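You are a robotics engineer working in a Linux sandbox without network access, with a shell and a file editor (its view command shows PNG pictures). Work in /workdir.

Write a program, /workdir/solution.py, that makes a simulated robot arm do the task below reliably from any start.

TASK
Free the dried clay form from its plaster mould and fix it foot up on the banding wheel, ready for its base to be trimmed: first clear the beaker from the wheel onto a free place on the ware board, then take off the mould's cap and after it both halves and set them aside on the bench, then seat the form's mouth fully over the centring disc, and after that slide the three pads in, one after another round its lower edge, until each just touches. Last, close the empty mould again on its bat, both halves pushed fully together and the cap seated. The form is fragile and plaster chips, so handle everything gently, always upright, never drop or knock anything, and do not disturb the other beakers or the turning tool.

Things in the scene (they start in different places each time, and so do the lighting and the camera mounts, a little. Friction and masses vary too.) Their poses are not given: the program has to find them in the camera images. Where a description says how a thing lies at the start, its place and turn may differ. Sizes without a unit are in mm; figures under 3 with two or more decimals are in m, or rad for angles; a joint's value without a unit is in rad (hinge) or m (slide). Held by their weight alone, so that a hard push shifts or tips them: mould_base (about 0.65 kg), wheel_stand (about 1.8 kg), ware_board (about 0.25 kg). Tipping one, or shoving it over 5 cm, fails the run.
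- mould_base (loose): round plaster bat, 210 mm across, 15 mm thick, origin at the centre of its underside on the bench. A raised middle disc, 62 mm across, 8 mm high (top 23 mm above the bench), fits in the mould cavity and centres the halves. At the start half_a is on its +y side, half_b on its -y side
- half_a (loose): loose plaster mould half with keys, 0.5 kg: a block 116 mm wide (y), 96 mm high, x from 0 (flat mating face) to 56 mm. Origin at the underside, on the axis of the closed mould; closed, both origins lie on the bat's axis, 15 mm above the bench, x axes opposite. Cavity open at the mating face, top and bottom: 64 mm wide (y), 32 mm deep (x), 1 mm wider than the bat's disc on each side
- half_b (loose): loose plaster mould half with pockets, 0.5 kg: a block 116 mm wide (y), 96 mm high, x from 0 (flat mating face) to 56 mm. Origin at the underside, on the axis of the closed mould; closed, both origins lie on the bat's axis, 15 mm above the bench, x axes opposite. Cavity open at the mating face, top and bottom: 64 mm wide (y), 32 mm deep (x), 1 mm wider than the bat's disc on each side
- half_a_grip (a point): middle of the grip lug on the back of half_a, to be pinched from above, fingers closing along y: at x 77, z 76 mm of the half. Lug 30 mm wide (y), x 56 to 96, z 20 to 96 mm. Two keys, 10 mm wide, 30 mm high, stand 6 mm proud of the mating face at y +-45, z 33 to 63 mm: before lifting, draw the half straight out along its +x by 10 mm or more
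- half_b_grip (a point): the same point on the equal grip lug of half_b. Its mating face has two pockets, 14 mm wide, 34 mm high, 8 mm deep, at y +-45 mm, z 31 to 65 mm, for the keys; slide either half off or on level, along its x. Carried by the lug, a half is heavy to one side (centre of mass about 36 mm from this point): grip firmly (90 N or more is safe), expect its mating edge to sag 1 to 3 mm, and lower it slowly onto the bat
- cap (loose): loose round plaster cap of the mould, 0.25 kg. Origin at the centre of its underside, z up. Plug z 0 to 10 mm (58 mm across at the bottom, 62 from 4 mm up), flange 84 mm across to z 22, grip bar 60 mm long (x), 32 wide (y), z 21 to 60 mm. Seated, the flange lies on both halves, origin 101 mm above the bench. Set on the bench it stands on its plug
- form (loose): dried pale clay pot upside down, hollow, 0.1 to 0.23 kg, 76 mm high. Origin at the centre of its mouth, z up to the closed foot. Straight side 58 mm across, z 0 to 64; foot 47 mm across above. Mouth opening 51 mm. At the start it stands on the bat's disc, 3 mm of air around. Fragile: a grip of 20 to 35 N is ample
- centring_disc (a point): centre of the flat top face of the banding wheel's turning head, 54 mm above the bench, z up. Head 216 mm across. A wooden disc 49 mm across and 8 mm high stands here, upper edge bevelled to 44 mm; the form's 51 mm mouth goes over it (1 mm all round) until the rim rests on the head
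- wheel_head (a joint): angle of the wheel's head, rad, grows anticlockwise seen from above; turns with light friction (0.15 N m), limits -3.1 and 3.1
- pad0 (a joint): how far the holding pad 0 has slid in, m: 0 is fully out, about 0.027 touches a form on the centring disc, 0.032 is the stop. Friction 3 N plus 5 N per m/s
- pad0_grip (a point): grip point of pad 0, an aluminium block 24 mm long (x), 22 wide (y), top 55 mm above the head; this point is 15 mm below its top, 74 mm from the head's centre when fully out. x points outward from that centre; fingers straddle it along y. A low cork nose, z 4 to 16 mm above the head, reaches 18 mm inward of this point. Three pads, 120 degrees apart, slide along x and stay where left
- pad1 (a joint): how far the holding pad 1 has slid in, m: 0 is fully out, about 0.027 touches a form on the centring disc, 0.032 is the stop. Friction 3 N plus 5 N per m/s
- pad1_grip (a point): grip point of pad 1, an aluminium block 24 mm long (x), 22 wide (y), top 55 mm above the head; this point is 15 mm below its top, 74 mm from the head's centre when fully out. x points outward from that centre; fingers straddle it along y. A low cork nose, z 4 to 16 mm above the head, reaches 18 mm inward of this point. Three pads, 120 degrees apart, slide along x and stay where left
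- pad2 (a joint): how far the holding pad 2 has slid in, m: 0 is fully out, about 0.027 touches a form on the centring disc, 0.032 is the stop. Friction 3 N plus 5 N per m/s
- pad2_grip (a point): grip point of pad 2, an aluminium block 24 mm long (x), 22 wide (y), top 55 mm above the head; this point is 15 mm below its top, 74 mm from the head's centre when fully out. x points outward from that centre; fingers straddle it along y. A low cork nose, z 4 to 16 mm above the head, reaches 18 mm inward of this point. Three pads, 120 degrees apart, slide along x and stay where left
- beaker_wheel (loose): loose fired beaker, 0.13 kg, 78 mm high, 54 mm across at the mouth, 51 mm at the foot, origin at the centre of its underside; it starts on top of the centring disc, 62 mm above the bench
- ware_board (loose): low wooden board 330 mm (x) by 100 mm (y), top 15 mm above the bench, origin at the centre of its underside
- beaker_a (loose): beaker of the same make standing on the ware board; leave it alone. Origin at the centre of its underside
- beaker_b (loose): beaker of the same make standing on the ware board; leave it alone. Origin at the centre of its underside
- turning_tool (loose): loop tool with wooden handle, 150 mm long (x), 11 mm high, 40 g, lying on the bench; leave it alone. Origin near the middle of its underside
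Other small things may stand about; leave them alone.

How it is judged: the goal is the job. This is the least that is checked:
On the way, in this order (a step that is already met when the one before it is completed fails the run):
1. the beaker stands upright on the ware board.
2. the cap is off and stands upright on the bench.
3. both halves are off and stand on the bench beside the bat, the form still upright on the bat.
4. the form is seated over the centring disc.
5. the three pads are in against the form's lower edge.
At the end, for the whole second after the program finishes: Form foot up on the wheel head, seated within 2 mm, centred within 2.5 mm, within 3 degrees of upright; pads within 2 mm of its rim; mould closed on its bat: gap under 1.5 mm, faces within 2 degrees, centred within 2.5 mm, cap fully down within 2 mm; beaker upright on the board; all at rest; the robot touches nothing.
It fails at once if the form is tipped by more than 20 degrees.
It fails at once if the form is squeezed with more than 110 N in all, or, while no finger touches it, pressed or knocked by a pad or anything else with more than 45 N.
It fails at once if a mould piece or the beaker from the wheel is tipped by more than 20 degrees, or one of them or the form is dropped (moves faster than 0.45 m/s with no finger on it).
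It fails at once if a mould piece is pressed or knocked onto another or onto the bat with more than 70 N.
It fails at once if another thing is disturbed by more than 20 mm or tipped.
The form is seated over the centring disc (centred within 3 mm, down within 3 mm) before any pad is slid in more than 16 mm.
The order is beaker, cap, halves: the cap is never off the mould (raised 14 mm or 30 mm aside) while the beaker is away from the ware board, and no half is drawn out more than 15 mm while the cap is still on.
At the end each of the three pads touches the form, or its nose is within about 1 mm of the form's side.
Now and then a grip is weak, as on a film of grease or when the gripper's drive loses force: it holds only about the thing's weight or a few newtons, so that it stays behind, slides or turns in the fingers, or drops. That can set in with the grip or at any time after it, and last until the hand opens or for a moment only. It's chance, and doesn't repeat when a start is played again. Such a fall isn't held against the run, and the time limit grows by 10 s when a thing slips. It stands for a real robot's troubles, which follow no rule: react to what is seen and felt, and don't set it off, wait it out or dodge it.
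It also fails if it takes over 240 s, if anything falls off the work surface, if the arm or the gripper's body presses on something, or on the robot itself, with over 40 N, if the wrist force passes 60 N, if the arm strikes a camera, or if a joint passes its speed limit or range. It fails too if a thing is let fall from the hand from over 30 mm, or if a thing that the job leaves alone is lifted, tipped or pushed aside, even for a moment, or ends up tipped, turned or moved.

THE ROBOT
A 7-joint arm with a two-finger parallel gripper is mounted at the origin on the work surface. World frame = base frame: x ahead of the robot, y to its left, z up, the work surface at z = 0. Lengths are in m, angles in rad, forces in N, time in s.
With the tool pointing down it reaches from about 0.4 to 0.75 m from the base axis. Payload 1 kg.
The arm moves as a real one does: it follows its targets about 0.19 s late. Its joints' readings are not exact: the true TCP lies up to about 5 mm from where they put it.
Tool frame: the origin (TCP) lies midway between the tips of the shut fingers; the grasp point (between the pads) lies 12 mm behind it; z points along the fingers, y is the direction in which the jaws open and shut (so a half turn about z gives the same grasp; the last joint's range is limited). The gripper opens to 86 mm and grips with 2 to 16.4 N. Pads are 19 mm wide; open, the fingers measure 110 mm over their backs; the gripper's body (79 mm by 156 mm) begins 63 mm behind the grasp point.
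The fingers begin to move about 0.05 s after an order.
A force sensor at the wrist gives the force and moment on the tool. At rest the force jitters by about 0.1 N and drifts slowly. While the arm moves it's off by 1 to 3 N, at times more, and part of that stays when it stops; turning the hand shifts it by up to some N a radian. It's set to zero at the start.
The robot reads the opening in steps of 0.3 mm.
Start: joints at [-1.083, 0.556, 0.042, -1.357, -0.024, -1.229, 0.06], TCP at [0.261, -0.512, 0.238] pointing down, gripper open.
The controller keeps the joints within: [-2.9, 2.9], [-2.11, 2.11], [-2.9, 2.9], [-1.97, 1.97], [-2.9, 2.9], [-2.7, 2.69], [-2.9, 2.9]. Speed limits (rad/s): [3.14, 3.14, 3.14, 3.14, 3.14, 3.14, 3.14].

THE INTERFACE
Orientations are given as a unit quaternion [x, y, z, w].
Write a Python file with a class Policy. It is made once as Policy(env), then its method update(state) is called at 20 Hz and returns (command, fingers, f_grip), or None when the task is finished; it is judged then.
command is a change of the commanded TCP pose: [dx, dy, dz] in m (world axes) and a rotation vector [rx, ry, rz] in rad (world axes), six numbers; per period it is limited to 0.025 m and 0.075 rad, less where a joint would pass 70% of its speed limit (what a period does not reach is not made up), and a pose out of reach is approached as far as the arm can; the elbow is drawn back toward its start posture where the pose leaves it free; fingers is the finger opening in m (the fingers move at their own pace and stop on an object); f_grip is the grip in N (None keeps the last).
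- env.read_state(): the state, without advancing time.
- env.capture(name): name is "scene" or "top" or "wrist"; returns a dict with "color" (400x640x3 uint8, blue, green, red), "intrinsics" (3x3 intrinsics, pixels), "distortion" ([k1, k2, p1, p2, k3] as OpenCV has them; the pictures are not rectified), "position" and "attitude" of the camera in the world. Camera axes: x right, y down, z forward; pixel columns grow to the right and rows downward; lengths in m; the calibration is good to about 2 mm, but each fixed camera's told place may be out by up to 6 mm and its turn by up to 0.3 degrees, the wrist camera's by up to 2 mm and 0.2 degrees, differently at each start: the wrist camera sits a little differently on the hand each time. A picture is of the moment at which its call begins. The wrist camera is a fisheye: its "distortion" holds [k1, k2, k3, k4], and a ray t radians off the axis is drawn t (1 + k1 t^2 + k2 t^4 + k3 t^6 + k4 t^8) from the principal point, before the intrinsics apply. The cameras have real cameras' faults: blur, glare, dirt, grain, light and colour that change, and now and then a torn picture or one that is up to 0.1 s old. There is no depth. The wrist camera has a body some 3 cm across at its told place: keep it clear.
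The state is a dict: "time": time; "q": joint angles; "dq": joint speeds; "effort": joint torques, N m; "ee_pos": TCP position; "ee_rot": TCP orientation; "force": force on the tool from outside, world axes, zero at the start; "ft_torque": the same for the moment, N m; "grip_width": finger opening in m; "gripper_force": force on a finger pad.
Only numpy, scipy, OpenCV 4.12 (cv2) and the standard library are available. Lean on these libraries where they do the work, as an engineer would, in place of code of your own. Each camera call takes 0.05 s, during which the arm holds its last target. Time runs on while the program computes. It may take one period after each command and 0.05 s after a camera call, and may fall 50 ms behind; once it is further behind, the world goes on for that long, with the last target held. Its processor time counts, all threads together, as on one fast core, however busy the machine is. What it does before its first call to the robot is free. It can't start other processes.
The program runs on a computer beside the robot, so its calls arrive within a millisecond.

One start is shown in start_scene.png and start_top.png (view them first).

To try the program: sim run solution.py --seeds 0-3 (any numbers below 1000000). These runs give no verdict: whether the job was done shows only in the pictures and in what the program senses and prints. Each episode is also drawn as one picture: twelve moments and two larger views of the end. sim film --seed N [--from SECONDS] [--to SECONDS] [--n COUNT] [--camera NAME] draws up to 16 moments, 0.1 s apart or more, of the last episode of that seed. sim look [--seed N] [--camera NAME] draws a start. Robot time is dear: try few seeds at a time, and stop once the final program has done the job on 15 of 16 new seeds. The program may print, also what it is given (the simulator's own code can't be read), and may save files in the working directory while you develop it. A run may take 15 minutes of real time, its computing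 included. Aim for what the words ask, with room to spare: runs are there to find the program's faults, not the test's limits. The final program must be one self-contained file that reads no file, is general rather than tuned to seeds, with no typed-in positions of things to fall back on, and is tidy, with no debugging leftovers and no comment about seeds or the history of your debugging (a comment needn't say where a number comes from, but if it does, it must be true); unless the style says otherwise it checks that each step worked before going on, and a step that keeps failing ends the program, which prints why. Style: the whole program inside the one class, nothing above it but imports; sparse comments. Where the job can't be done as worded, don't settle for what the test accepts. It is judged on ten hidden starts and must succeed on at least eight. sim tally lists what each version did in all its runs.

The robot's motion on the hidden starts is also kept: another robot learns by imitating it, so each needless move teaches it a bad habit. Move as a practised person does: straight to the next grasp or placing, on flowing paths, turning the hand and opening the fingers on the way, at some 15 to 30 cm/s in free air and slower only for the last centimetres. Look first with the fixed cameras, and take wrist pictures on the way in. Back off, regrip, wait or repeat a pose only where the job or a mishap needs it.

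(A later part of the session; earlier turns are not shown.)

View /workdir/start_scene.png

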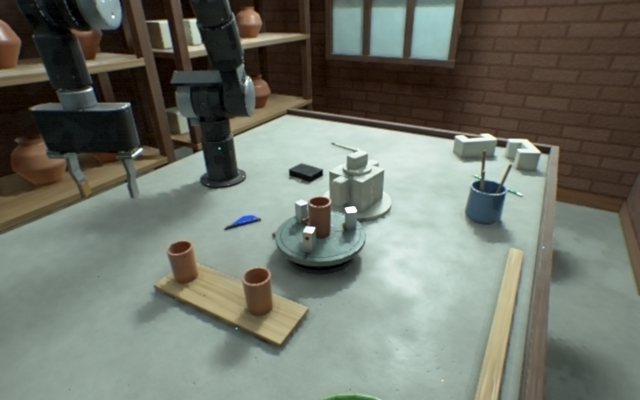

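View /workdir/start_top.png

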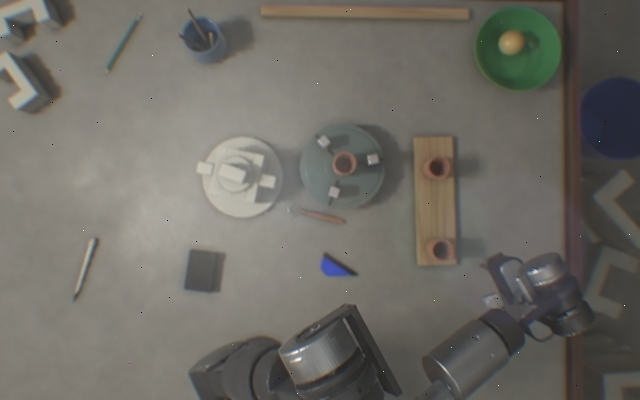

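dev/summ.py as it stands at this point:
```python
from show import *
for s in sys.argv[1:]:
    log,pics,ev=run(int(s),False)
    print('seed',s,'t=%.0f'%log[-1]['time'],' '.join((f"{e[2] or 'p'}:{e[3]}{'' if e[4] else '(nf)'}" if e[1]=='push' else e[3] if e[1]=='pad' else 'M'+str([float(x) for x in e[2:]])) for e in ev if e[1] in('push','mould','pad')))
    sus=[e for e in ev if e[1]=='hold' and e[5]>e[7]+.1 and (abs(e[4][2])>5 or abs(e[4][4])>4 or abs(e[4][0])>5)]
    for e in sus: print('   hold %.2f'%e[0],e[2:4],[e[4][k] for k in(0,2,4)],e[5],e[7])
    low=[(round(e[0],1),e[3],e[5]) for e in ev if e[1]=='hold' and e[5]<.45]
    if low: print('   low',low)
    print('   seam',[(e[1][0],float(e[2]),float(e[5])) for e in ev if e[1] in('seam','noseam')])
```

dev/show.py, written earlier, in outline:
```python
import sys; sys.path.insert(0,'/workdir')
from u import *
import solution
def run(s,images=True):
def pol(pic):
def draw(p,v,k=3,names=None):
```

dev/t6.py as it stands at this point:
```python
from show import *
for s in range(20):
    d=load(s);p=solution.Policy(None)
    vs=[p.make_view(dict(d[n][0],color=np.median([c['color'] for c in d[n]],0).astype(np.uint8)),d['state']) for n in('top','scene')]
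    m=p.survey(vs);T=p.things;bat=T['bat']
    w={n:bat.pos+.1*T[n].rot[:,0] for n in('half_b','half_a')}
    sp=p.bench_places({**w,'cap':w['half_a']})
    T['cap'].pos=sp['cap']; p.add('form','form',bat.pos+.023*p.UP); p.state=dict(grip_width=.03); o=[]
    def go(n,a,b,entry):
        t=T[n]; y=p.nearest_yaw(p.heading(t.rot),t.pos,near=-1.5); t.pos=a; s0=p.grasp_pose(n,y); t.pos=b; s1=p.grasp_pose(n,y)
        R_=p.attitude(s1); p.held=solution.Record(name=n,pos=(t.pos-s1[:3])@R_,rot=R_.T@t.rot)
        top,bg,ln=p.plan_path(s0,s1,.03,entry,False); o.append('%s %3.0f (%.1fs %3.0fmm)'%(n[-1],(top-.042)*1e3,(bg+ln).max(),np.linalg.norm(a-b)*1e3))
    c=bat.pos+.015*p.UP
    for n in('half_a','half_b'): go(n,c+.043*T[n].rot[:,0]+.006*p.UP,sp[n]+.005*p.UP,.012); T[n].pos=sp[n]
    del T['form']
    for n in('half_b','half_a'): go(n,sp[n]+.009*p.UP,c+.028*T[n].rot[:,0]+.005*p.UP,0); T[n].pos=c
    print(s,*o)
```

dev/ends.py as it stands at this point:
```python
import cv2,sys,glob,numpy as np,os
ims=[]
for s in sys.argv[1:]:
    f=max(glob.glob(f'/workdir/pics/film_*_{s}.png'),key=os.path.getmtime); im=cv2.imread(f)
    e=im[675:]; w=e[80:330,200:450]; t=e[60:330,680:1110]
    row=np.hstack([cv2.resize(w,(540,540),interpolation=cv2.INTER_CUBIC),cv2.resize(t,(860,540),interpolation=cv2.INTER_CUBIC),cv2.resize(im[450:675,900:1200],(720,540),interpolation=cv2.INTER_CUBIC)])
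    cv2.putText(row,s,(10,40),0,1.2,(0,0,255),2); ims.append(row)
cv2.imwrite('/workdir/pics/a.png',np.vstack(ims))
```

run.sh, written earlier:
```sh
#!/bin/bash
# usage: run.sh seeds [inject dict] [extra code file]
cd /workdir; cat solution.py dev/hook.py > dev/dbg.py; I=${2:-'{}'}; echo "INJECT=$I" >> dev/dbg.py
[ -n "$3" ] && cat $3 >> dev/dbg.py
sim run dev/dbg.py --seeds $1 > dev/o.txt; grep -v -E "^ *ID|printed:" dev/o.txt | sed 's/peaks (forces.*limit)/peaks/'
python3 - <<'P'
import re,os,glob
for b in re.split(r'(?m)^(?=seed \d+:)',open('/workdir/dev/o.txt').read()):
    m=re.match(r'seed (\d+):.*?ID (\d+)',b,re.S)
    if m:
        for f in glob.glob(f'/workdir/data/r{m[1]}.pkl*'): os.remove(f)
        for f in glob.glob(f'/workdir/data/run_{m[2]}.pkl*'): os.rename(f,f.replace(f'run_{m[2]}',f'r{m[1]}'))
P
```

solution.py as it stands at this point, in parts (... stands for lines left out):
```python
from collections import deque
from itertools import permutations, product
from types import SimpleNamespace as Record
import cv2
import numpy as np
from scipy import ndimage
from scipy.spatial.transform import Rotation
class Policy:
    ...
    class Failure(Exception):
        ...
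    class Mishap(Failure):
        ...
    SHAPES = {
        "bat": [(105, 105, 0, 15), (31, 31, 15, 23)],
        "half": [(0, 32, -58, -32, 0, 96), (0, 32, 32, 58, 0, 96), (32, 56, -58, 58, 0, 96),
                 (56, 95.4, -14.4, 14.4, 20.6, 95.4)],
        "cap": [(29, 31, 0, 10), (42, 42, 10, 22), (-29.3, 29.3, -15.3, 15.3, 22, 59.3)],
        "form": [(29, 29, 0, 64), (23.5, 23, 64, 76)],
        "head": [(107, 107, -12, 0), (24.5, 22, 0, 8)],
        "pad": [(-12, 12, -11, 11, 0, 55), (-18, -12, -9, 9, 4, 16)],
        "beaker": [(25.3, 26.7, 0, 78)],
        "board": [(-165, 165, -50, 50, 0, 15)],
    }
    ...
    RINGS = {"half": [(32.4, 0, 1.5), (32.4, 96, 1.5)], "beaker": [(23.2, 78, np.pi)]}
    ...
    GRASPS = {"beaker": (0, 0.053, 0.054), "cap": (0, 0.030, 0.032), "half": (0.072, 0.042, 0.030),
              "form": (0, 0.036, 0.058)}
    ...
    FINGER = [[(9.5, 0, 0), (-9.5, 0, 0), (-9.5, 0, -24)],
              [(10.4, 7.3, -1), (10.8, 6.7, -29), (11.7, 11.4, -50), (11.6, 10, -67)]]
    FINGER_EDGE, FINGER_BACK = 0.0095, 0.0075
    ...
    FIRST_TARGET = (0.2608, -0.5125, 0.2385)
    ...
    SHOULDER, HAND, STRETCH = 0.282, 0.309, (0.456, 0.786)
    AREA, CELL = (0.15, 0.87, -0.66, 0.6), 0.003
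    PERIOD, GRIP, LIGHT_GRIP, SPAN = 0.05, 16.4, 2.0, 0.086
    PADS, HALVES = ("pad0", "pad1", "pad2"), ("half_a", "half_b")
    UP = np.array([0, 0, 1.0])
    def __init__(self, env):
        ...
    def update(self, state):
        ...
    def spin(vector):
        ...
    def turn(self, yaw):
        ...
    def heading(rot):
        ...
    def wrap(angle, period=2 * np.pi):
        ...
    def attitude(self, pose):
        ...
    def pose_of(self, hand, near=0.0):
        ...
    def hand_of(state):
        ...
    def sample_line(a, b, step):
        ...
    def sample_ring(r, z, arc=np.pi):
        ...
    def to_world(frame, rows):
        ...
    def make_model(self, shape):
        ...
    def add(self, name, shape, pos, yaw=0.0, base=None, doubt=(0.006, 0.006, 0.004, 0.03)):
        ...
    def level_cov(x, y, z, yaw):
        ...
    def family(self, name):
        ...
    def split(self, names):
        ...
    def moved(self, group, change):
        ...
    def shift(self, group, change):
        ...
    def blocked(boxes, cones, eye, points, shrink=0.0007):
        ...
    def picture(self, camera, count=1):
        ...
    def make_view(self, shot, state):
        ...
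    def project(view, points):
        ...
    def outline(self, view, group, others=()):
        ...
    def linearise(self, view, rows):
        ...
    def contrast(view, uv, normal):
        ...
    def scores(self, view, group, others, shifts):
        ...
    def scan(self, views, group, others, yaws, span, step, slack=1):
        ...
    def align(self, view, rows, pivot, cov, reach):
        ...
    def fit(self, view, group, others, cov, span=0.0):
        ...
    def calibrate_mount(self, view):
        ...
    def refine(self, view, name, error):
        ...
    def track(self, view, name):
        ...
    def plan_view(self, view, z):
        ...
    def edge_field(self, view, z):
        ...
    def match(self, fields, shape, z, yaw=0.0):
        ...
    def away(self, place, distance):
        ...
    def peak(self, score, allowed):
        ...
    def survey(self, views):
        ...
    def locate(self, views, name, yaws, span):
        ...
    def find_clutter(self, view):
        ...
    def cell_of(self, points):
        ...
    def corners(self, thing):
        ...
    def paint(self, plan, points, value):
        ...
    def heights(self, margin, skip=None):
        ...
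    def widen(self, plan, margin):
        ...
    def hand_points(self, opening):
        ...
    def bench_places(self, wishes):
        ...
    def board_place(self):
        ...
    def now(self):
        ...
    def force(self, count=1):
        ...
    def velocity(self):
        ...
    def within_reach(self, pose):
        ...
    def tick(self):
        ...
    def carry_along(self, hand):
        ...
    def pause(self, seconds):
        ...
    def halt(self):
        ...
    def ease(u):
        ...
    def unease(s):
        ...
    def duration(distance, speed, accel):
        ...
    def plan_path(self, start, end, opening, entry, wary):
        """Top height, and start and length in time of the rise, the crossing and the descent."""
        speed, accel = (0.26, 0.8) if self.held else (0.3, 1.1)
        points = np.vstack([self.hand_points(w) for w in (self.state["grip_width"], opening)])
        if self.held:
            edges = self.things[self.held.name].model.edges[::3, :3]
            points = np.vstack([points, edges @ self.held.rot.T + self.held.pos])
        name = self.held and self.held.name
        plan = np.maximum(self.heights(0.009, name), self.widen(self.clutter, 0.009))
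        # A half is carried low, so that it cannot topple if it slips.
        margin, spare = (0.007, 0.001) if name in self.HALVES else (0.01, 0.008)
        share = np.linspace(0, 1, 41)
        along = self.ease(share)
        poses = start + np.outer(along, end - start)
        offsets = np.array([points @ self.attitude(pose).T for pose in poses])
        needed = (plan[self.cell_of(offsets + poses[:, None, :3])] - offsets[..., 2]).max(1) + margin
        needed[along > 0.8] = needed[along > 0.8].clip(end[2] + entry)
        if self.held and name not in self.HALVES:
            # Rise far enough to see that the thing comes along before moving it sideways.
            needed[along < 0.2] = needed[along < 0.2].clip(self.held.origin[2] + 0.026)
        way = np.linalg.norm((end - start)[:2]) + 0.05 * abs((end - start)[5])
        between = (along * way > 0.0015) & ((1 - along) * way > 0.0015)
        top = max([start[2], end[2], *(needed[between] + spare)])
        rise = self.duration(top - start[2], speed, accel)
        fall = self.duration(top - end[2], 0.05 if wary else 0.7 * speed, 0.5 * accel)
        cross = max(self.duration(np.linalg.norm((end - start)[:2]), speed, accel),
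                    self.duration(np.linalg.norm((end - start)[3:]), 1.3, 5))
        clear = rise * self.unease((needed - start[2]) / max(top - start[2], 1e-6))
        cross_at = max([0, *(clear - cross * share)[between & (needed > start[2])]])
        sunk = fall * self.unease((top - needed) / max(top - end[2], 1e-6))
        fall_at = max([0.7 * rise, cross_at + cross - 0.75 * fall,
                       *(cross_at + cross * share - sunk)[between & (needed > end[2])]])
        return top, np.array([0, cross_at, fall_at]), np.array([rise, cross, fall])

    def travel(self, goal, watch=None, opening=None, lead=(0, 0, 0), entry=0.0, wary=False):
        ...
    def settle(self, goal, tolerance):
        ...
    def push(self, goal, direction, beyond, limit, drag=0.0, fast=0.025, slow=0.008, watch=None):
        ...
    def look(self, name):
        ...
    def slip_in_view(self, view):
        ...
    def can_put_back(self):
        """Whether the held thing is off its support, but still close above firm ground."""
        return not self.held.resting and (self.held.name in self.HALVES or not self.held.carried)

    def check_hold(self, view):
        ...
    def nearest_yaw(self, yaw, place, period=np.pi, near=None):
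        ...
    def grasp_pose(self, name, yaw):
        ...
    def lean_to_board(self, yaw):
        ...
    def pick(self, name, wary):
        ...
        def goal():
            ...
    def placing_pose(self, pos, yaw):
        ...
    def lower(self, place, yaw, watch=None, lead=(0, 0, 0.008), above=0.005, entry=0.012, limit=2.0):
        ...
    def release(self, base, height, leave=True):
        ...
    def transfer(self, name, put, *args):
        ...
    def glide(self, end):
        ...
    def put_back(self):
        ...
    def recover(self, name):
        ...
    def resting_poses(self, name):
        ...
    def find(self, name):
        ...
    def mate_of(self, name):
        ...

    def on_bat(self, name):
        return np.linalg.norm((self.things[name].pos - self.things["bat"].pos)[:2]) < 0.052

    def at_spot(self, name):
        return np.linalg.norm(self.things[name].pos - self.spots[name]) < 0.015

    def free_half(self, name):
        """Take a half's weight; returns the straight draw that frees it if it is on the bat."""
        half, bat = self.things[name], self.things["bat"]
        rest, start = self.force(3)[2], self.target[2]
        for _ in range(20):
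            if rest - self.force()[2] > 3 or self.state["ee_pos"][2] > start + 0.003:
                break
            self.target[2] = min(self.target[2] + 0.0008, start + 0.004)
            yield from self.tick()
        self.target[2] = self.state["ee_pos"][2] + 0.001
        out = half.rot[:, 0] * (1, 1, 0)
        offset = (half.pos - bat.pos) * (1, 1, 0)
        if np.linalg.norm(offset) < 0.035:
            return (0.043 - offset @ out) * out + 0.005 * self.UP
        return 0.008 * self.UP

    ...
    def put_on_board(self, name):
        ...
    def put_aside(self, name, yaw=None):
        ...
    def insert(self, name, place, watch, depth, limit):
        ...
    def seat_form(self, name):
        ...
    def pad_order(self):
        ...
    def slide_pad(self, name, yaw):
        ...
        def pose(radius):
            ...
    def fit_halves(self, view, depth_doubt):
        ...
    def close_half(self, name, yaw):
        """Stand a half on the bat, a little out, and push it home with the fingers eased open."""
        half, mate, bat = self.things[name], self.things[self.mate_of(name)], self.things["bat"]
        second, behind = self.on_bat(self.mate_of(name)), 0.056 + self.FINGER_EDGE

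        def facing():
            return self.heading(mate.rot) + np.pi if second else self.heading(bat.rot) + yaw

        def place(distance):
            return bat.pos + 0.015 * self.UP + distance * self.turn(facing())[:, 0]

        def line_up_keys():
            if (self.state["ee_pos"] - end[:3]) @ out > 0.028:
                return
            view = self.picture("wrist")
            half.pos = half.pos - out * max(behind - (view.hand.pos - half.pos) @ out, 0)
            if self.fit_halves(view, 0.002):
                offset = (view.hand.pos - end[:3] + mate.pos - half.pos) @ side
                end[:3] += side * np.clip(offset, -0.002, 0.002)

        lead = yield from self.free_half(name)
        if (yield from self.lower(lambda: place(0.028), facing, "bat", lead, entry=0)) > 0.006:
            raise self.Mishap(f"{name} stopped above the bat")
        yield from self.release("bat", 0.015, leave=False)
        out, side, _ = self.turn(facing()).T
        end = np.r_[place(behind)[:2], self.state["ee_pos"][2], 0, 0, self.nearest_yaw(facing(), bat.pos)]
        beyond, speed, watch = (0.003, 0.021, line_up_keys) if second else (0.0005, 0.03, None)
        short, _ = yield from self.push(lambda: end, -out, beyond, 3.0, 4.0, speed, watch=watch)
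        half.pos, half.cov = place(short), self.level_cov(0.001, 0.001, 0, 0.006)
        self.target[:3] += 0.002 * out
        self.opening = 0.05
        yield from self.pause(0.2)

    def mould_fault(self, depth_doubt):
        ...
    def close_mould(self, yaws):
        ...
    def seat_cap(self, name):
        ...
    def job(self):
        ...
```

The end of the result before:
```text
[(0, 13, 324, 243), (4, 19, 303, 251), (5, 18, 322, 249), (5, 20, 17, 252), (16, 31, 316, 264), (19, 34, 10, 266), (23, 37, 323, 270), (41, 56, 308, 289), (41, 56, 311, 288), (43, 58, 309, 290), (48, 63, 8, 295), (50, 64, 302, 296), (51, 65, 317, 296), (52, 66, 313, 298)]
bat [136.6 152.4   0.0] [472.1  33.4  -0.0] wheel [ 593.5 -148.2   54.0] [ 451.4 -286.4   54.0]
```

```bash
cd /workdir && python3 - <<'E'
s=open('solution.py').read()
def rep(a,b,n=1):
    global s
    assert s.count(a)==n,(a,s.count(a)); s=s.replace(a,b)
rep('''        return not self.held.resting and (self.held.name in self.HALVES or not self.held.carried)
''','''        low = self.held.name in self.HALVES and self.things[self.held.name].pos[2] < 0.05
        return not self.held.resting and (low or not self.held.carried)
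''')
rep('''    def free_half(self, name):
''','''    def room_behind(self, out):
        """How far a half may be drawn out in a direction with its lug well clear of the wheel."""
        lug = self.things["bat"].pos + 0.096 * out
        return max(np.linalg.norm((self.things["head"].pos - lug)[:2]) - 0.108 - 0.014, 0.018)

    def free_half(self, name):
''')
rep("return (0.043 - offset @ out) * out + 0.005 * self.UP","return (min(0.043, self.room_behind(out)) - offset @ out) * out + 0.005 * self.UP")
rep('''        if (yield from self.lower(lambda: place(0.028), facing, "bat", lead, entry=0)) > 0.006:
''','''        start = min(0.028, self.room_behind(self.turn(facing())[:, 0]))
        if (yield from self.lower(lambda: place(start), facing, "bat", lead, entry=0)) > 0.006:
''')
open('solution.py','w').write(s)
E
export OPENBLAS_NUM_THREADS=1; dev/run.sh 324-325; cd dev; python3 summ.py 324 325; python3 - <<'E'
from show import *
for s in (324,325):
    log,pics,ev=run(s,False)
    for l in [l for l in log if l['held']=='half_b'][::4]: print(s,'%.2f'%l['time'],l['where'].split('/')[-1],l['ee_pos']*1e3,l['force'])
E
```

```text
seed 324: ran (79.58 s, 0.78 s of it while the program computed)
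  peaks: {'wrist_N': 7.76, 'joint_speed': 0.36}
    Mishap: half_b is slipping
      find half_b True t=48.1 [718.  -31.3  -2. ] [  0.   -0.  -94.7]
    Mishap: half_b is slipping
      find half_b True t=54.9 [716.6 -30.6  -2. ] [  0.   -0.  -94.5]
    Done.
seed 325: ran (68.39 s, 0.59 s of it while the program computed)
  peaks: {'wrist_N': 6.03, 'joint_speed': 0.39}
    Done.
seed 324 drawn, picture: /workdir/pics/film_87_324.png
seed 325 drawn, picture: /workdir/pics/film_87_325.png
2 run
seed 324 t=78 beaker:-1.0 cap:0.3 half_a:0.6 half_b:0.4 form:-0.5 p:1.0 back p:0.3 edge p:-0.2 edge half_b:4.2 half_b:-0.4(nf) half_b:-0.3 p:0.6 half_a:0.1 p:0.8 M[0.7, 1.1, 0.6, 0.1] cap:-0.8 M[-0.2, 0.9, 2.9, -1.5]
   hold 51.98 (117, 'half_b') [1.5, 7.7, 0.8] 0.72 0.44
   seam [('s', 26.2, 0.2), ('s', 19.2, 0.2), ('s', 15.3, 0.0), ('s', 11.5, -0.2), ('s', 7.7, -0.1), ('s', 0.7, 0.1), ('s', -0.2, -1.5)]
seed 325 t=67 beaker:0.2 cap:0.2 half_a:0.2 half_b:-0.2 form:-0.6 p:-1.4 edge p:1.7 back p:1.3 edge half_b:0.8 p:-0.5 half_a:-0.1 p:0.2 M[0.5, 0.8, 0.2, 0.7] cap:-1.5 M[-0.7, 1.1, 0.0, 1.2]
   hold 10.84 (27, 'cap') [-1.4, 5.5, -0.4] 0.66 0.51
   seam [('s', 24.9, 1.1), ('s', 21.1, 0.4), ('s', 15.6, -0.0), ('s', 12.3, -0.6), ('s', 5.7, 0.6), ('s', 0.5, 0.7), ('s', -0.7, 1.2)]
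324 22.69 free_half [503.8  -6.7  56.3] [ 1.5  0.5 -2.7]
324 22.94 travel [503.4  -6.7  56.3] [ 0.9  1.0 -3.4]
324 23.19 travel [501.9 -12.5  56.9] [ 1.2  1.4 -5.5]
324 23.49 travel [500.9 -29.9  60.7] [ 0.2 -0.2 -5.1]
324 23.74 travel [497.0 -37.8  71.0] [-0.4 -0.3 -6.0]
324 23.99 travel [501.3 -38.6 103.4] [ 0.0  0.9 -6.3]
324 24.19 travel [518.5 -47.9 128.8] [-0.8  0.8 -6.5]
324 24.44 travel [565.3 -61.1 139.4] [-0.4  1.5 -6.4]
324 24.69 travel [627.0 -79.4 124.0] [ 1.8  0.6 -5.1]
324 24.89 travel [669.2 -92.1 103.4] [ 2.0  0.2 -5.1]
324 25.14 travel [ 701.8 -102.8   73.5] [ 1.4  1.0 -5.9]
324 25.39 push [ 708.1 -101.6   52.3] [ 0.1  0.7 -5.4]
324 25.64 push [ 711.5 -102.2   46.6] [ 0.6 -0.1 -5.3]
324 25.84 push [ 713.9 -102.2   46.2] [ 1.1  0.5 -4.7]
324 26.04 push [ 709.8 -101.4   41.9] [ 0.2  1.2 -4.3]
324 44.89 free_half [ 710.5 -100.5   42.0] [-1.4 -0.0  1.1]
324 45.09 free_half [ 710.5 -100.5   42.0] [-0.7 -1.0  0.8]
324 45.29 travel [710.4 -99.4  42.4] [ 0.2 -0.5 -2.4]
324 45.54 travel [710.4 -98.7  43.4] [ 1.1  0.8 -3.7]
324 45.84 glide [ 706.5 -100.6   51.2] [-0.4  0.1 -5.4]
324 46.04 pause [704.9 -99.9  51.9] [-2.6  0.4 -5.5]
324 46.24 push [ 710.0 -101.5   50.6] [ 0.7  0.9 -5.0]
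324 46.44 push [ 710.9 -101.0   47.6] [ 0.6  0.8 -5.2]
324 46.64 push [ 711.3 -101.6   45.7] [ 0.1  0.4 -2.8]
324 50.68 free_half [ 712.5 -103.5   40.5] [ 0.3 -0.1  0.0]
324 50.88 free_half [ 712.5 -103.5   40.5] [ 0.8 -0.5 -0.4]
324 51.08 free_half [ 711.7 -103.1   40.5] [ 1.6 -0.4 -1.1]
324 51.28 free_half [ 710.8 -102.4   41.6] [ 0.7  0.4 -2.3]
324 51.48 free_half [ 711.0 -102.5   42.9] [-0.1  0.7 -2.4]
324 51.73 travel [ 711.2 -102.6   43.8] [-1.0  1.0 -2.4]
324 51.98 glide [ 712.2 -102.7   49.3] [-0.6  0.3 -2.8]
324 52.23 pause [ 712.5 -102.2   58.7] [1.7 1.0 1.8]
324 52.43 push [ 712.3 -102.5   58.2] [-0.0  0.7  2.9]
324 52.63 push [ 712.3 -102.4   53.6] [1.0 0.8 2.5]
324 52.83 push [ 712.3 -102.2   47.7] [0.2 0.1 2.6]
324 53.03 push [ 712.3 -101.7   44.0] [1.4 0.2 2.6]
324 53.23 push [ 712.4 -101.5   42.1] [2.8 0.1 2.5]
324 53.43 push [ 712.4 -101.5   40.4] [4.3 0.5 2.4]
324 57.53 free_half [ 711.4 -102.6   40.4] [ 0.6  0.1 -0.1]
324 57.73 free_half [ 711.2 -102.6   40.4] [ 1.9 -0.4 -1.3]
324 57.93 free_half [ 709.9 -102.0   40.6] [ 1.5  0.3 -2.4]
324 58.18 travel [ 708.9 -101.7   41.0] [ 0.7  0.4 -4.5]
324 58.43 travel [ 710.7 -102.2   46.3] [ 0.9  0.5 -5.4]
324 58.73 travel [691.9 -96.1  67.5] [ 0.1  0.4 -5.3]
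324 58.98 travel [648.8 -80.8  83.9] [ 0.5  0.9 -4.8]
324 59.23 travel [592.4 -61.6  85.7] [ 2.0  0.2 -6.7]
324 59.53 travel [530.1 -42.1  85.1] [-1.1  0.2 -4.0]
324 59.78 travel [508.1 -34.8  74.0] [-0.1  0.8 -6.4]
324 60.03 push [502.5 -34.6  63.6] [ 0.2  0.4 -5.5]
324 60.23 push [501.3 -34.3  59.1] [ 1.1  0.7 -4.8]
324 60.43 push [500.6 -34.3  55.5] [ 0.9  0.9 -5.0]
325 21.89 free_half [582.2 -27.7  56.5] [-0.3 -0.2  1.0]
325 22.09 free_half [582.2 -27.7  56.5] [-0.4 -0.1  0.8]
325 22.29 travel [581.2 -27.8  56.7] [ 0.4 -0.2 -2.7]
325 22.54 travel [581.0 -28.7  57.0] [ 0.5  0.3 -3.8]
325 22.84 travel [580.1 -43.0  58.5] [-0.4 -0.3 -4.2]
325 23.09 travel [583.1 -56.2  61.0] [-0.3 -0.9 -3.9]
325 23.34 travel [583.2 -67.4  67.9] [-0.6 -0.7 -4.5]
325 23.64 travel [584.1 -69.8 108.1] [-1.2 -0.3 -3.4]
325 23.84 travel [580.2 -65.3 135.8] [-2.2 -2.4 -3.6]
325 24.09 travel [558.8 -24.8 148.0] [-0.6 -0.8 -4.4]
325 24.29 travel [536.1  12.7 149.5] [ 0.0 -0.7 -3.2]
325 24.54 travel [503.4  66.9 150.1] [ 0.7  0.2 -3.4]
325 24.74 travel [477.6 108.2 150.2] [-1.1 -0.5 -3.8]
325 24.99 travel [454.2 146.0 141.6] [ 0.1 -0.1 -3.8]
325 25.24 travel [444.7 159.0 116.6] [-1.2 -0.3 -4.7]
325 25.44 travel [444.3 159.6  91.8] [-0.3 -0.2 -3.9]
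325 25.69 travel [443.1 159.4  63.8] [-1.0 -1.1 -4.3]
325 25.99 push [443.2 159.5  47.7] [-0.3  0.0 -3.6]
325 26.19 push [443.0 159.5  44.9] [-0.2 -0.0 -4.2]
325 26.39 push [442.9 159.4  42.3] [-0.5 -0.2 -4.1]
325 45.99 travel [441.4 158.5  41.8] [-0.1 -0.1 -2.7]
325 46.24 travel [440.6 158.1  44.7] [-1.0 -0.2 -3.6]
325 46.49 travel [441.9 158.7  59.0] [-0.9 -0.1 -4.7]
325 46.79 travel [442.4 158.5 102.2] [-1.2 -0.1 -3.3]
325 46.99 travel [448.2 152.4 130.3] [-0.7 -0.2 -3.7]
325 47.24 travel [472.1 115.9 147.7] [-0.9 -1.5 -3.0]
325 47.44 travel [497.9  75.4 149.8] [-0.5 -0.8 -3.4]
325 47.69 travel [531.9  21.3 139.9] [-1.9 -0.8 -3.6]
325 47.94 travel [560.3 -25.8 116.1] [-1.1 -1.6 -3.4]
325 48.24 travel [581.1 -53.4  80.9] [-0.4 -0.4 -4.6]
325 48.49 push [583.6 -55.2  64.4] [-0.7 -0.1 -3.9]
325 48.74 push [585.3 -55.9  60.9] [-0.8 -0.5 -4.2]
325 48.94 push [584.9 -56.0  58.5] [-0.6 -0.7 -3.6]
```

```bash
cd /workdir && python3 - <<'E'
s=open('solution.py').read()
def rep(a,b,n=1):
    global s
    assert s.count(a)==n,(a,s.count(a)); s=s.replace(a,b)
rep('''        # A half is carried low, so that it cannot topple if it slips.
        margin, spare = (0.007, 0.001) if name in self.HALVES else (0.01, 0.008)
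''','''        margin, spare = 0.01, 0.008
        if name in self.HALVES:
            # A half is carried low over flat things, so that it does not topple if it slips.
            margin, spare, plan = 0.007, 0.001, plan + 0.008 * (plan > 0.045)
''')
open('solution.py','w').write(s)
import ast,re
t=ast.parse(s); print([type(n).__name__ for n in t.body])
cls=t.body[-1]
for f in cls.body:
    if isinstance(f,ast.FunctionDef):
        if len(re.findall(r'\b'+f.name+r'\b',s))<2: print('unused',f.name)
        st={n.id for n in ast.walk(f) if isinstance(n,ast.Name) and isinstance(n.ctx,ast.Store)}|{a.arg for a in f.args.args}
        ld={n.id for n in ast.walk(f) if isinstance(n,ast.Name) and isinstance(n.ctx,ast.Load)}
        if st-ld-{'_','self'}: print(f.name,st-ld-{'_','self'})
    if isinstance(f,ast.Assign):
        for n in ast.walk(f.targets[0]):
            if isinstance(n,ast.Name) and 'self.'+n.id not in s: print('unused const',n.id)
print(max(map(len,s.splitlines())),len(s.splitlines()))
E
grep -n "#" solution.py | grep -v "# -----"; grep -n -i "seed\|debug\|open(" solution.py; cd dev; OPENBLAS_NUM_THREADS=1 python3 t6.py
```

```text
['ImportFrom', 'ImportFrom', 'ImportFrom', 'Import', 'Import', 'ImportFrom', 'ImportFrom', 'ClassDef']
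unused __init__
110 1234
23:    # Shapes as they appear, in mm: boxes (x0, x1, y0, y1, z0, z1) and upright cones (r0, r1, z0, z1).
35:    # Inner rims: radius and height in mm, and half the angle they span.
37:    # Grasps in m: x and z of the TCP in the thing's frame, and the thing's width there.
40:    # Outline of a finger in mm: tool x, outward from the pad's face, tool z.
44:    # Where the TCP is commanded to be at the start; commands are changes from there.
46:    # Shoulder height, wrist to TCP, and the least and greatest distance from shoulder to wrist.
82:            # Take up the joints' friction for a lift, which otherwise starts some mm aside.
158:            # The cavity is round, not the square notch that the boxes leave.
222:            # A stale picture comes with the camera's pose of that moment, so take the hand's from it.
380:            # The arm's own error changes as it moves.
385:        # Blur draws a picture out along the hand's path; depth is known least.
393:            # Things on the base are judged against where this same picture puts the base.
490:        # The steeper a view, the less its camera's errors move what it sees.
510:        # Edges close to the known things are shadows or the low turning tool.
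665:            # A half is carried low over flat things, so that it does not topple if it slips.
674:            # Rise far enough to see that the thing comes along before moving it sideways.
710:            # The arm holds its target during a picture, so the step before one is made longer.
747:                # Past the expected contact less force counts, since the support itself may be sliding.
753:                # The wrist gives about 1 mm per N sideways; let that spring relax.
758:            # Friction in the joints pulls a slow hand off its line; steer against that.
783:        # Only a half is heavy to one side and may swing about the pads; the rest can only slide.
809:        # The cap's height in the fingers is the hardest to judge.
851:            # This way round the camera sees the seam.
872:        # The fingers centre the thing between them and square up its flat sides.
956:            # A light grip lets a thing that stands on one edge sink back gently.
1001:                        # The side view tells heights apart that the wrist camera can confuse.
1071:            # It may be down all the same, having slid in the fingers.
1176:        # The bevels make even a tight seam look about 1 mm wide.
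1214:        # The arm's height error, found at the wheel, is nearly the same at the mould.
0 a  23 (1.0s  86mm) b  23 (1.5s 219mm) b  31 (1.5s 222mm) a  23 (1.0s 101mm)
1 a  23 (1.1s  98mm) b  23 (1.0s  86mm) b  23 (1.0s 100mm) a  23 (1.0s 112mm)
2 a  23 (1.0s  88mm) b  23 (1.4s 191mm) b  31 (1.4s 193mm) a  23 (1.0s 102mm)
3 a  23 (1.0s  88mm) b  23 (1.4s 169mm) b  31 (1.2s 175mm) a  23 (0.9s 102mm)
4 a  23 (1.0s  84mm) b  23 (1.4s 188mm) b  31 (1.3s 190mm) a  23 (1.0s  98mm)
5 a  23 (1.0s  88mm) b  23 (1.3s 139mm) b  23 (1.1s 148mm) a  23 (1.0s 102mm)
6 a  23 (1.0s  85mm) b  48 (1.7s 201mm) b  48 (1.6s 208mm) a  23 (1.0s  99mm)
7 a  23 (1.0s  82mm) b  48 (1.8s 237mm) b  48 (1.8s 250mm) a  23 (1.0s  96mm)
8 a  23 (1.0s  82mm) b  23 (1.4s 185mm) b  31 (1.3s 192mm) a  23 (1.0s  96mm)
9 a  23 (1.0s  84mm) b  23 (1.3s 150mm) b  23 (1.2s 162mm) a  23 (1.0s  98mm)
10 a  23 (1.0s  86mm) b 115 (2.4s 238mm) b  31 (1.5s 228mm) a  23 (1.0s 100mm)
11 a  23 (1.0s  87mm) b  23 (1.4s 175mm) b  31 (1.3s 177mm) a  23 (1.0s 101mm)
12 a  23 (1.0s  88mm) b  23 (1.2s 120mm) b  23 (1.1s 132mm) a  23 (0.9s 102mm)
13 a  23 (1.1s  90mm) b  23 (1.3s 145mm) b  23 (1.1s 153mm) a  23 (1.0s 104mm)
14 a  23 (1.0s  86mm) b  23 (1.3s 137mm) b  23 (1.1s 148mm) a  23 (0.9s 100mm)
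15 a  23 (1.1s  90mm) b  23 (1.3s 143mm) b  23 (1.2s 149mm) a  23 (1.0s 104mm)
16 a  23 (1.0s  85mm) b  23 (1.3s 148mm) b  31 (1.2s 155mm) a  23 (1.0s  99mm)
17 a  23 (1.0s  84mm) b  49 (1.8s 209mm) b  31 (1.4s 212mm) a  23 (1.0s  99mm)
18 a  23 (1.0s  84mm) b  23 (1.3s 150mm) b  23 (1.2s 159mm) a  23 (1.0s  98mm)
19 a  23 (1.0s  85mm) b  23 (1.4s 189mm) b  31 (1.3s 195mm) a  23 (1.0s  99mm)
```

```bash
cd /workdir && md5sum solution.py && sim run solution.py --seeds 400-403 | grep -v "printed:\|drawn" | sed 's/(forces smoothed.*limit)//' && python3 dev/ends.py 400 401 402 403
```

View /workdir/pics/a.png

```text
81fc5fcdcd1aa01e6ac09a0c19a7e955  solution.py
seed 400: ran (64.66 s, 0.71 s of it while the program computed)
  peaks : {'wrist_N': 7.58, 'joint_speed': 0.26}
    Done.
seed 401: ran (70.47 s, 0.52 s of it while the program computed)
  peaks : {'wrist_N': 7.62, 'joint_speed': 0.78}
    Mishap: half_b is slipping
    Done.
seed 402: ran (66.68 s, 1.32 s of it while the program computed)
  peaks : {'wrist_N': 8.45, 'joint_speed': 0.42}
    Mishap: half_a is slipping
    Done.
seed 403: ran (66.38 s, 0.93 s of it while the program computed)
  peaks : {'wrist_N': 6.7, 'joint_speed': 0.42}
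    Done.
4 run
```

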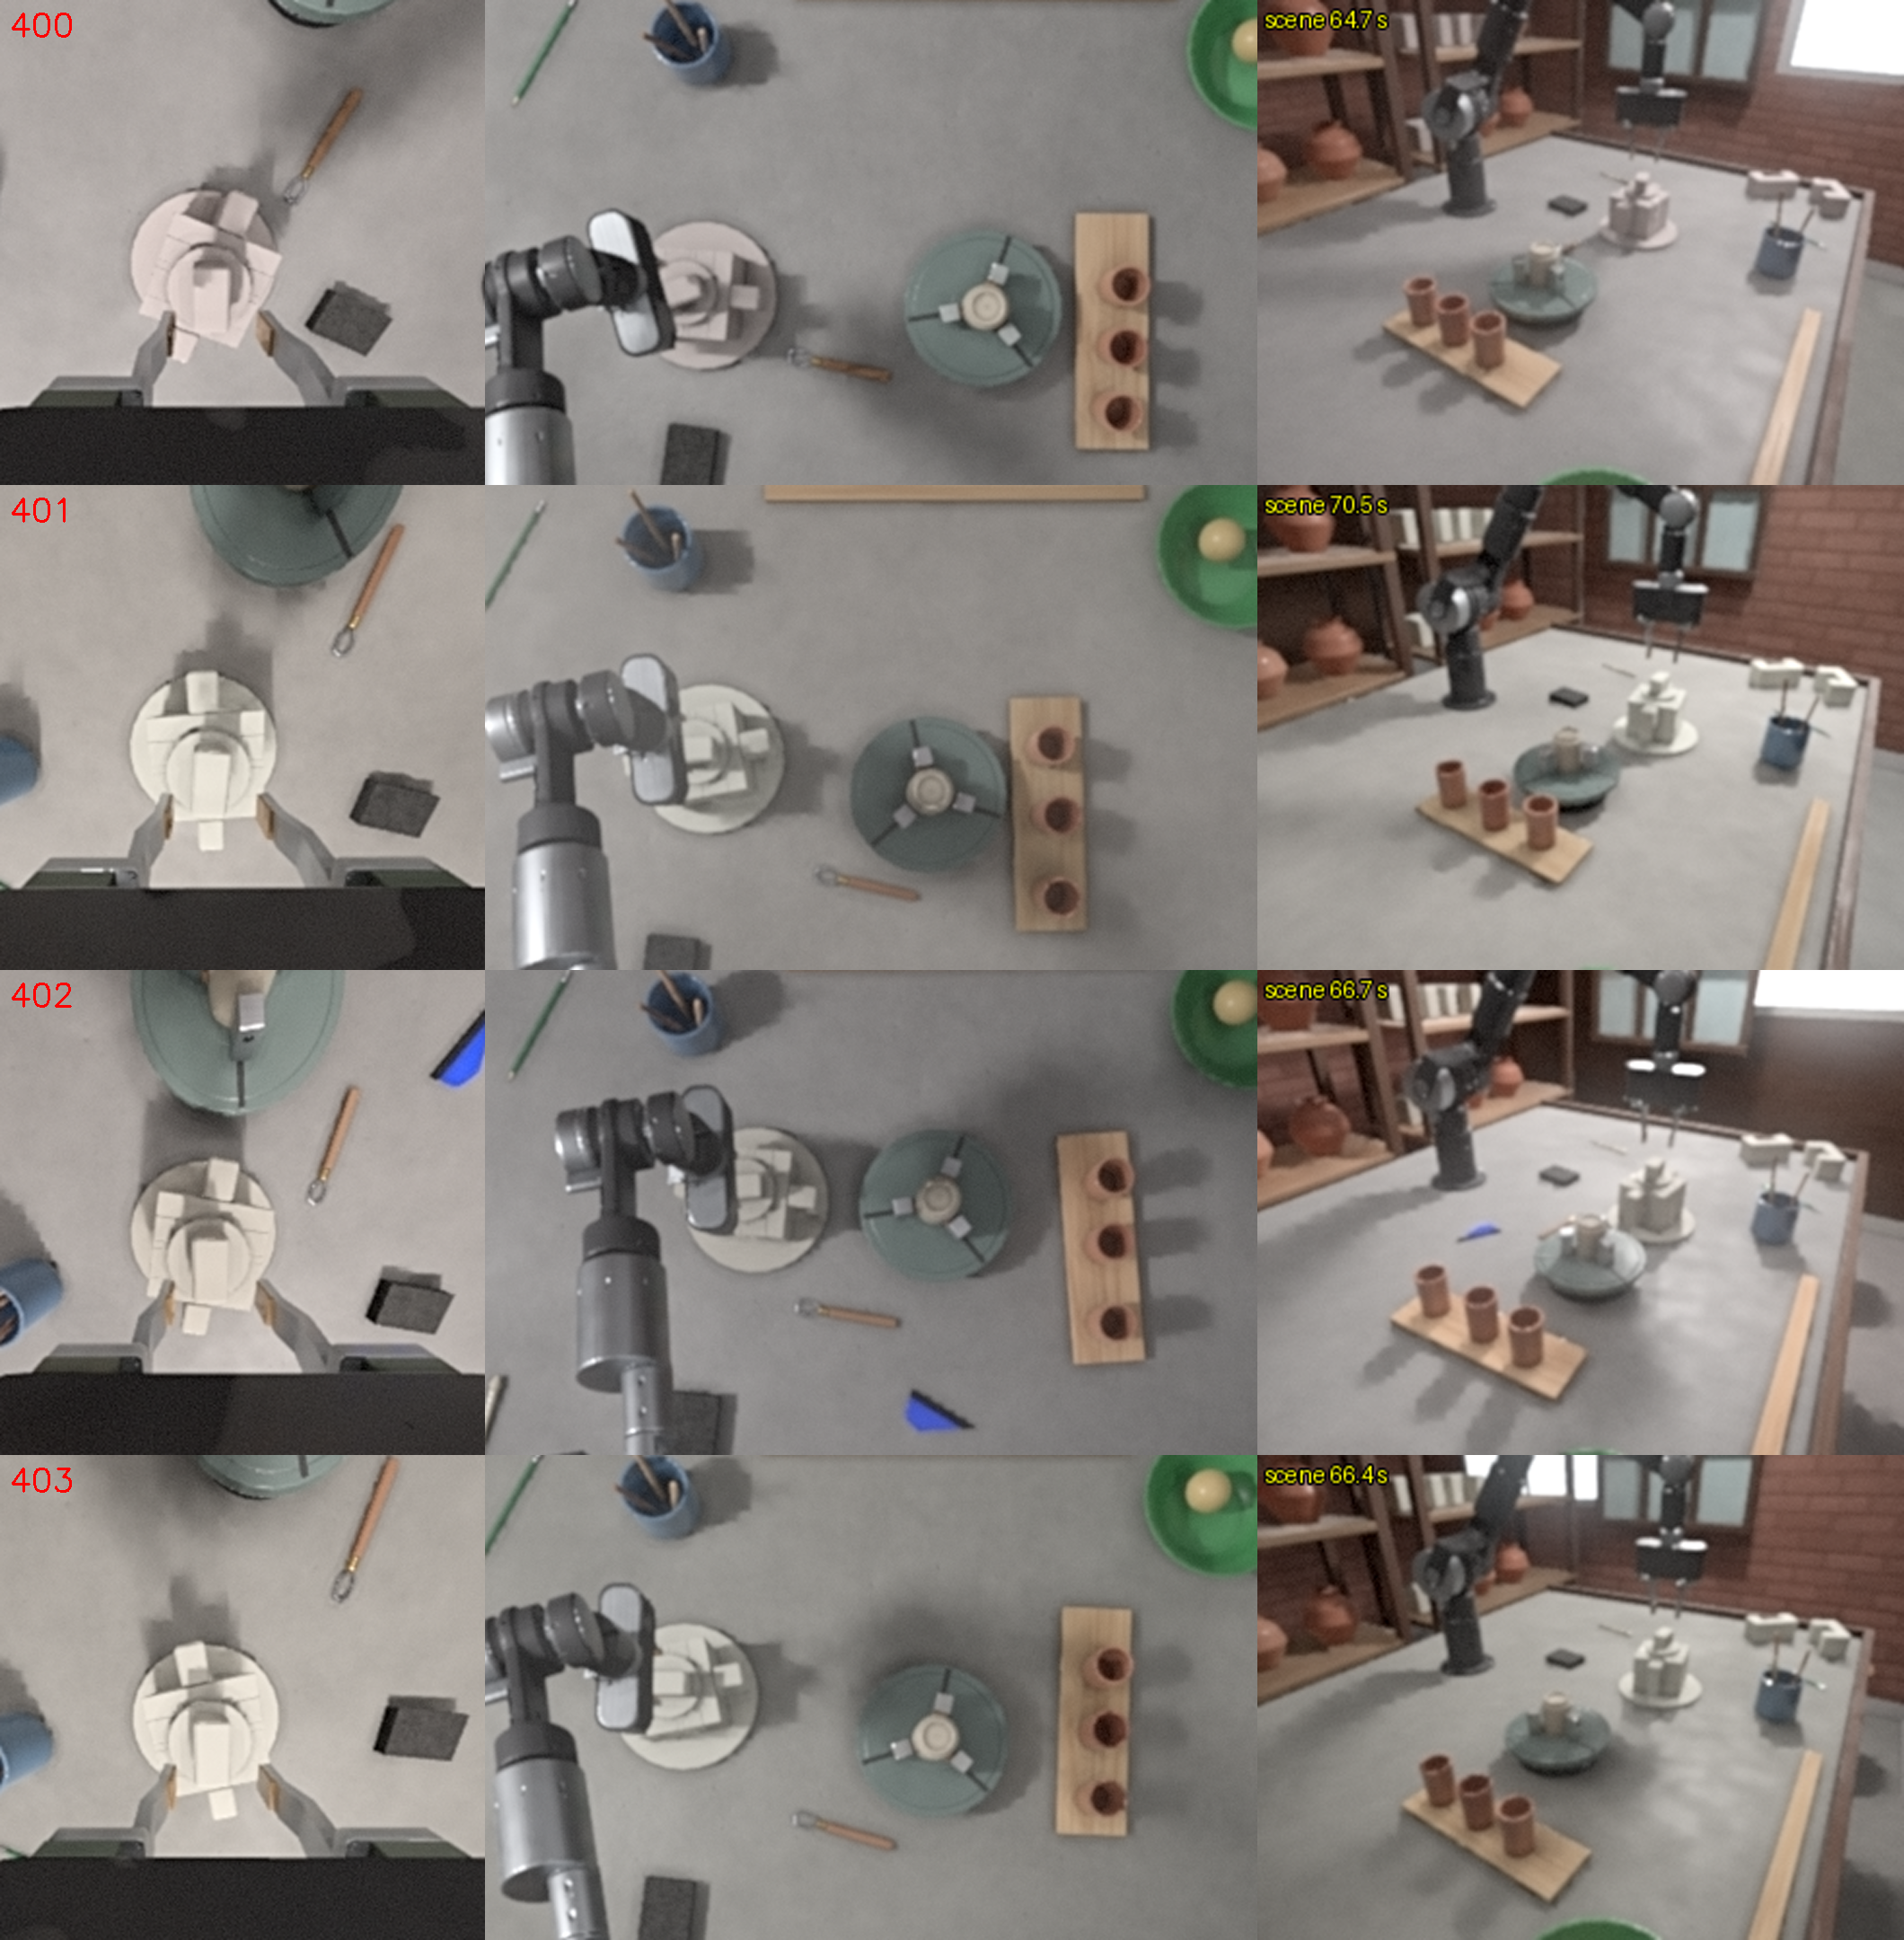

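```bash
cd /workdir; export OPENBLAS_NUM_THREADS=1; dev/run.sh 401; cd dev; python3 - <<'E'
from show import *
np.set_printoptions(precision=2)
for s in (401,204):
    log,pics,ev=run(s,False)
    sts=sorted([(l['time'],l) for l in log]+[(c['st']['time'],dict(c['st'],where='pic',sent=np.zeros(6))) for c in pics],key=lambda x:x[0])
    top=sorted(range(len(log)),key=lambda i:-np.abs(log[i]['dq']).max())[:6]
    print(s,[(round(log[i]['time'],2),log[i]['where'],int(np.abs(log[i]['dq']).argmax()),round(float(np.abs(log[i]['dq']).max()),2)) for i in top])
    i=top[0]
    for l in log[i-8:i+8]: print('  %.2f'%l['time'],l['dq'],'q7 %.3f'%l['q'][6],'yaw %.3f'%l['sent'][5])
E
```

```text
seed 401: ran (70.63 s, 0.53 s of it while the program computed)
  peaks: {'wrist_N': 7.5, 'joint_speed': 0.34}
    Mishap: cap is slipping
    Mishap: cap slipped out of the fingers
      find cap True t=61.0 [677.8 239.1  -2. ] [ -0.   -0.  109.6]
    Done.
seed 401 drawn, picture: /workdir/pics/film_92_401.png
1 run
401 [(35.62, 'slide_pad/travel', 6, 1.02), (35.58, 'slide_pad/travel', 6, 0.98), (38.88, 'slide_pad/travel', 6, 0.95), (14.32, 'pick/travel', 3, 0.94), (35.52, 'slide_pad/travel', 6, 0.94), (14.28, 'pick/travel', 3, 0.94)]
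  35.23 [ 0.11 -0.26 -0.07 -0.02  0.00 -0.24  0.33] q7 1.319 yaw -1.940
  35.27 [ 0.20 -0.30 -0.13 -0.02 -0.01 -0.15  0.45] q7 1.338 yaw -1.979
  35.33 [ 0.29 -0.33 -0.17 -0.14  0.08 -0.10  0.57] q7 1.364 yaw -2.020
  35.38 [ 0.37 -0.31 -0.20 -0.27  0.12 -0.07  0.69] q7 1.396 yaw -2.062
  35.42 [ 0.43 -0.29 -0.22 -0.34  0.13  0.01  0.79] q7 1.433 yaw -2.104
  35.48 [ 0.49 -0.28 -0.25 -0.41  0.15  0.06  0.88] q7 1.474 yaw -2.146
  35.52 [ 0.53 -0.25 -0.26 -0.43  0.15  0.16  0.94] q7 1.520 yaw -2.187
  35.58 [ 0.56 -0.23 -0.27 -0.45  0.16  0.20  0.98] q7 1.568 yaw -2.243
  35.62 [ 0.59 -0.21 -0.27 -0.46  0.17  0.24  1.02] q7 1.618 yaw -2.289
  35.73 [ 0.57 -0.13 -0.20 -0.45  0.19  0.23  0.89] q7 1.719 yaw -2.313
  35.77 [ 0.50 -0.07 -0.23 -0.39  0.16  0.37  0.87] q7 1.762 yaw -2.337
  35.83 [ 0.49 -0.03 -0.23 -0.40  0.17  0.33  0.80] q7 1.804 yaw -2.343
  35.92 [ 0.37  0.00 -0.11 -0.32  0.17  0.29  0.51] q7 1.872 yaw -2.343
  35.98 [ 0.25  0.02 -0.10 -0.21  0.13  0.30  0.36] q7 1.894 yaw -2.343
  36.02 [ 0.13  0.14 -0.06 -0.14  0.12  0.30  0.23] q7 1.908 yaw -2.343
  36.12 [ 0.02  0.24 -0.00 -0.11  0.09  0.17  0.08] q7 1.922 yaw -2.343
204 [(37.23, 'slide_pad/travel', 6, 1.12), (40.48, 'slide_pad/travel', 6, 1.08), (37.17, 'slide_pad/travel', 6, 1.08), (40.42, 'slide_pad/travel', 6, 1.05), (37.12, 'slide_pad/travel', 6, 1.03), (40.38, 'slide_pad/travel', 6, 1.02)]
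  36.83 [ 0.12 -0.25 -0.05  0.03  0.00 -0.24  0.36] q7 1.624 yaw -2.229
  36.88 [ 0.24 -0.26 -0.11 -0.02  0.01 -0.24  0.50] q7 1.646 yaw -2.267
  36.92 [ 0.32 -0.26 -0.14  0.00  0.08 -0.15  0.64] q7 1.674 yaw -2.308
  36.98 [ 0.40 -0.26 -0.18 -0.08  0.09 -0.08  0.76] q7 1.709 yaw -2.350
  37.02 [ 0.47 -0.23 -0.20 -0.20  0.13 -0.05  0.87] q7 1.750 yaw -2.393
  37.08 [ 0.52 -0.18 -0.20 -0.25  0.14  0.01  0.96] q7 1.795 yaw -2.435
  37.12 [ 0.56 -0.17 -0.22 -0.28  0.14  0.02  1.03] q7 1.845 yaw -2.476
  37.17 [ 0.59 -0.14 -0.22 -0.28  0.15  0.12  1.08] q7 1.898 yaw -2.531
  37.23 [ 0.60 -0.11 -0.22 -0.28  0.15  0.17  1.12] q7 1.953 yaw -2.578
  37.33 [ 0.58 -0.04 -0.16 -0.29  0.17  0.17  0.96] q7 2.062 yaw -2.602
  37.38 [ 0.50  0.01 -0.18 -0.24  0.13  0.27  0.94] q7 2.110 yaw -2.625
  37.42 [ 0.46  0.01 -0.17 -0.26  0.14  0.27  0.87] q7 2.155 yaw -2.631
  37.52 [ 0.34  0.07 -0.06 -0.18  0.13  0.27  0.57] q7 2.229 yaw -2.631
  37.58 [ 0.22  0.11 -0.05 -0.16  0.10  0.27  0.41] q7 2.253 yaw -2.631
  37.62 [ 0.13  0.14 -0.03 -0.14  0.08  0.28  0.27] q7 2.270 yaw -2.631
  37.73 [ 0.03  0.20 -0.01 -0.13  0.07  0.22  0.10] q7 2.288 yaw -2.631
```

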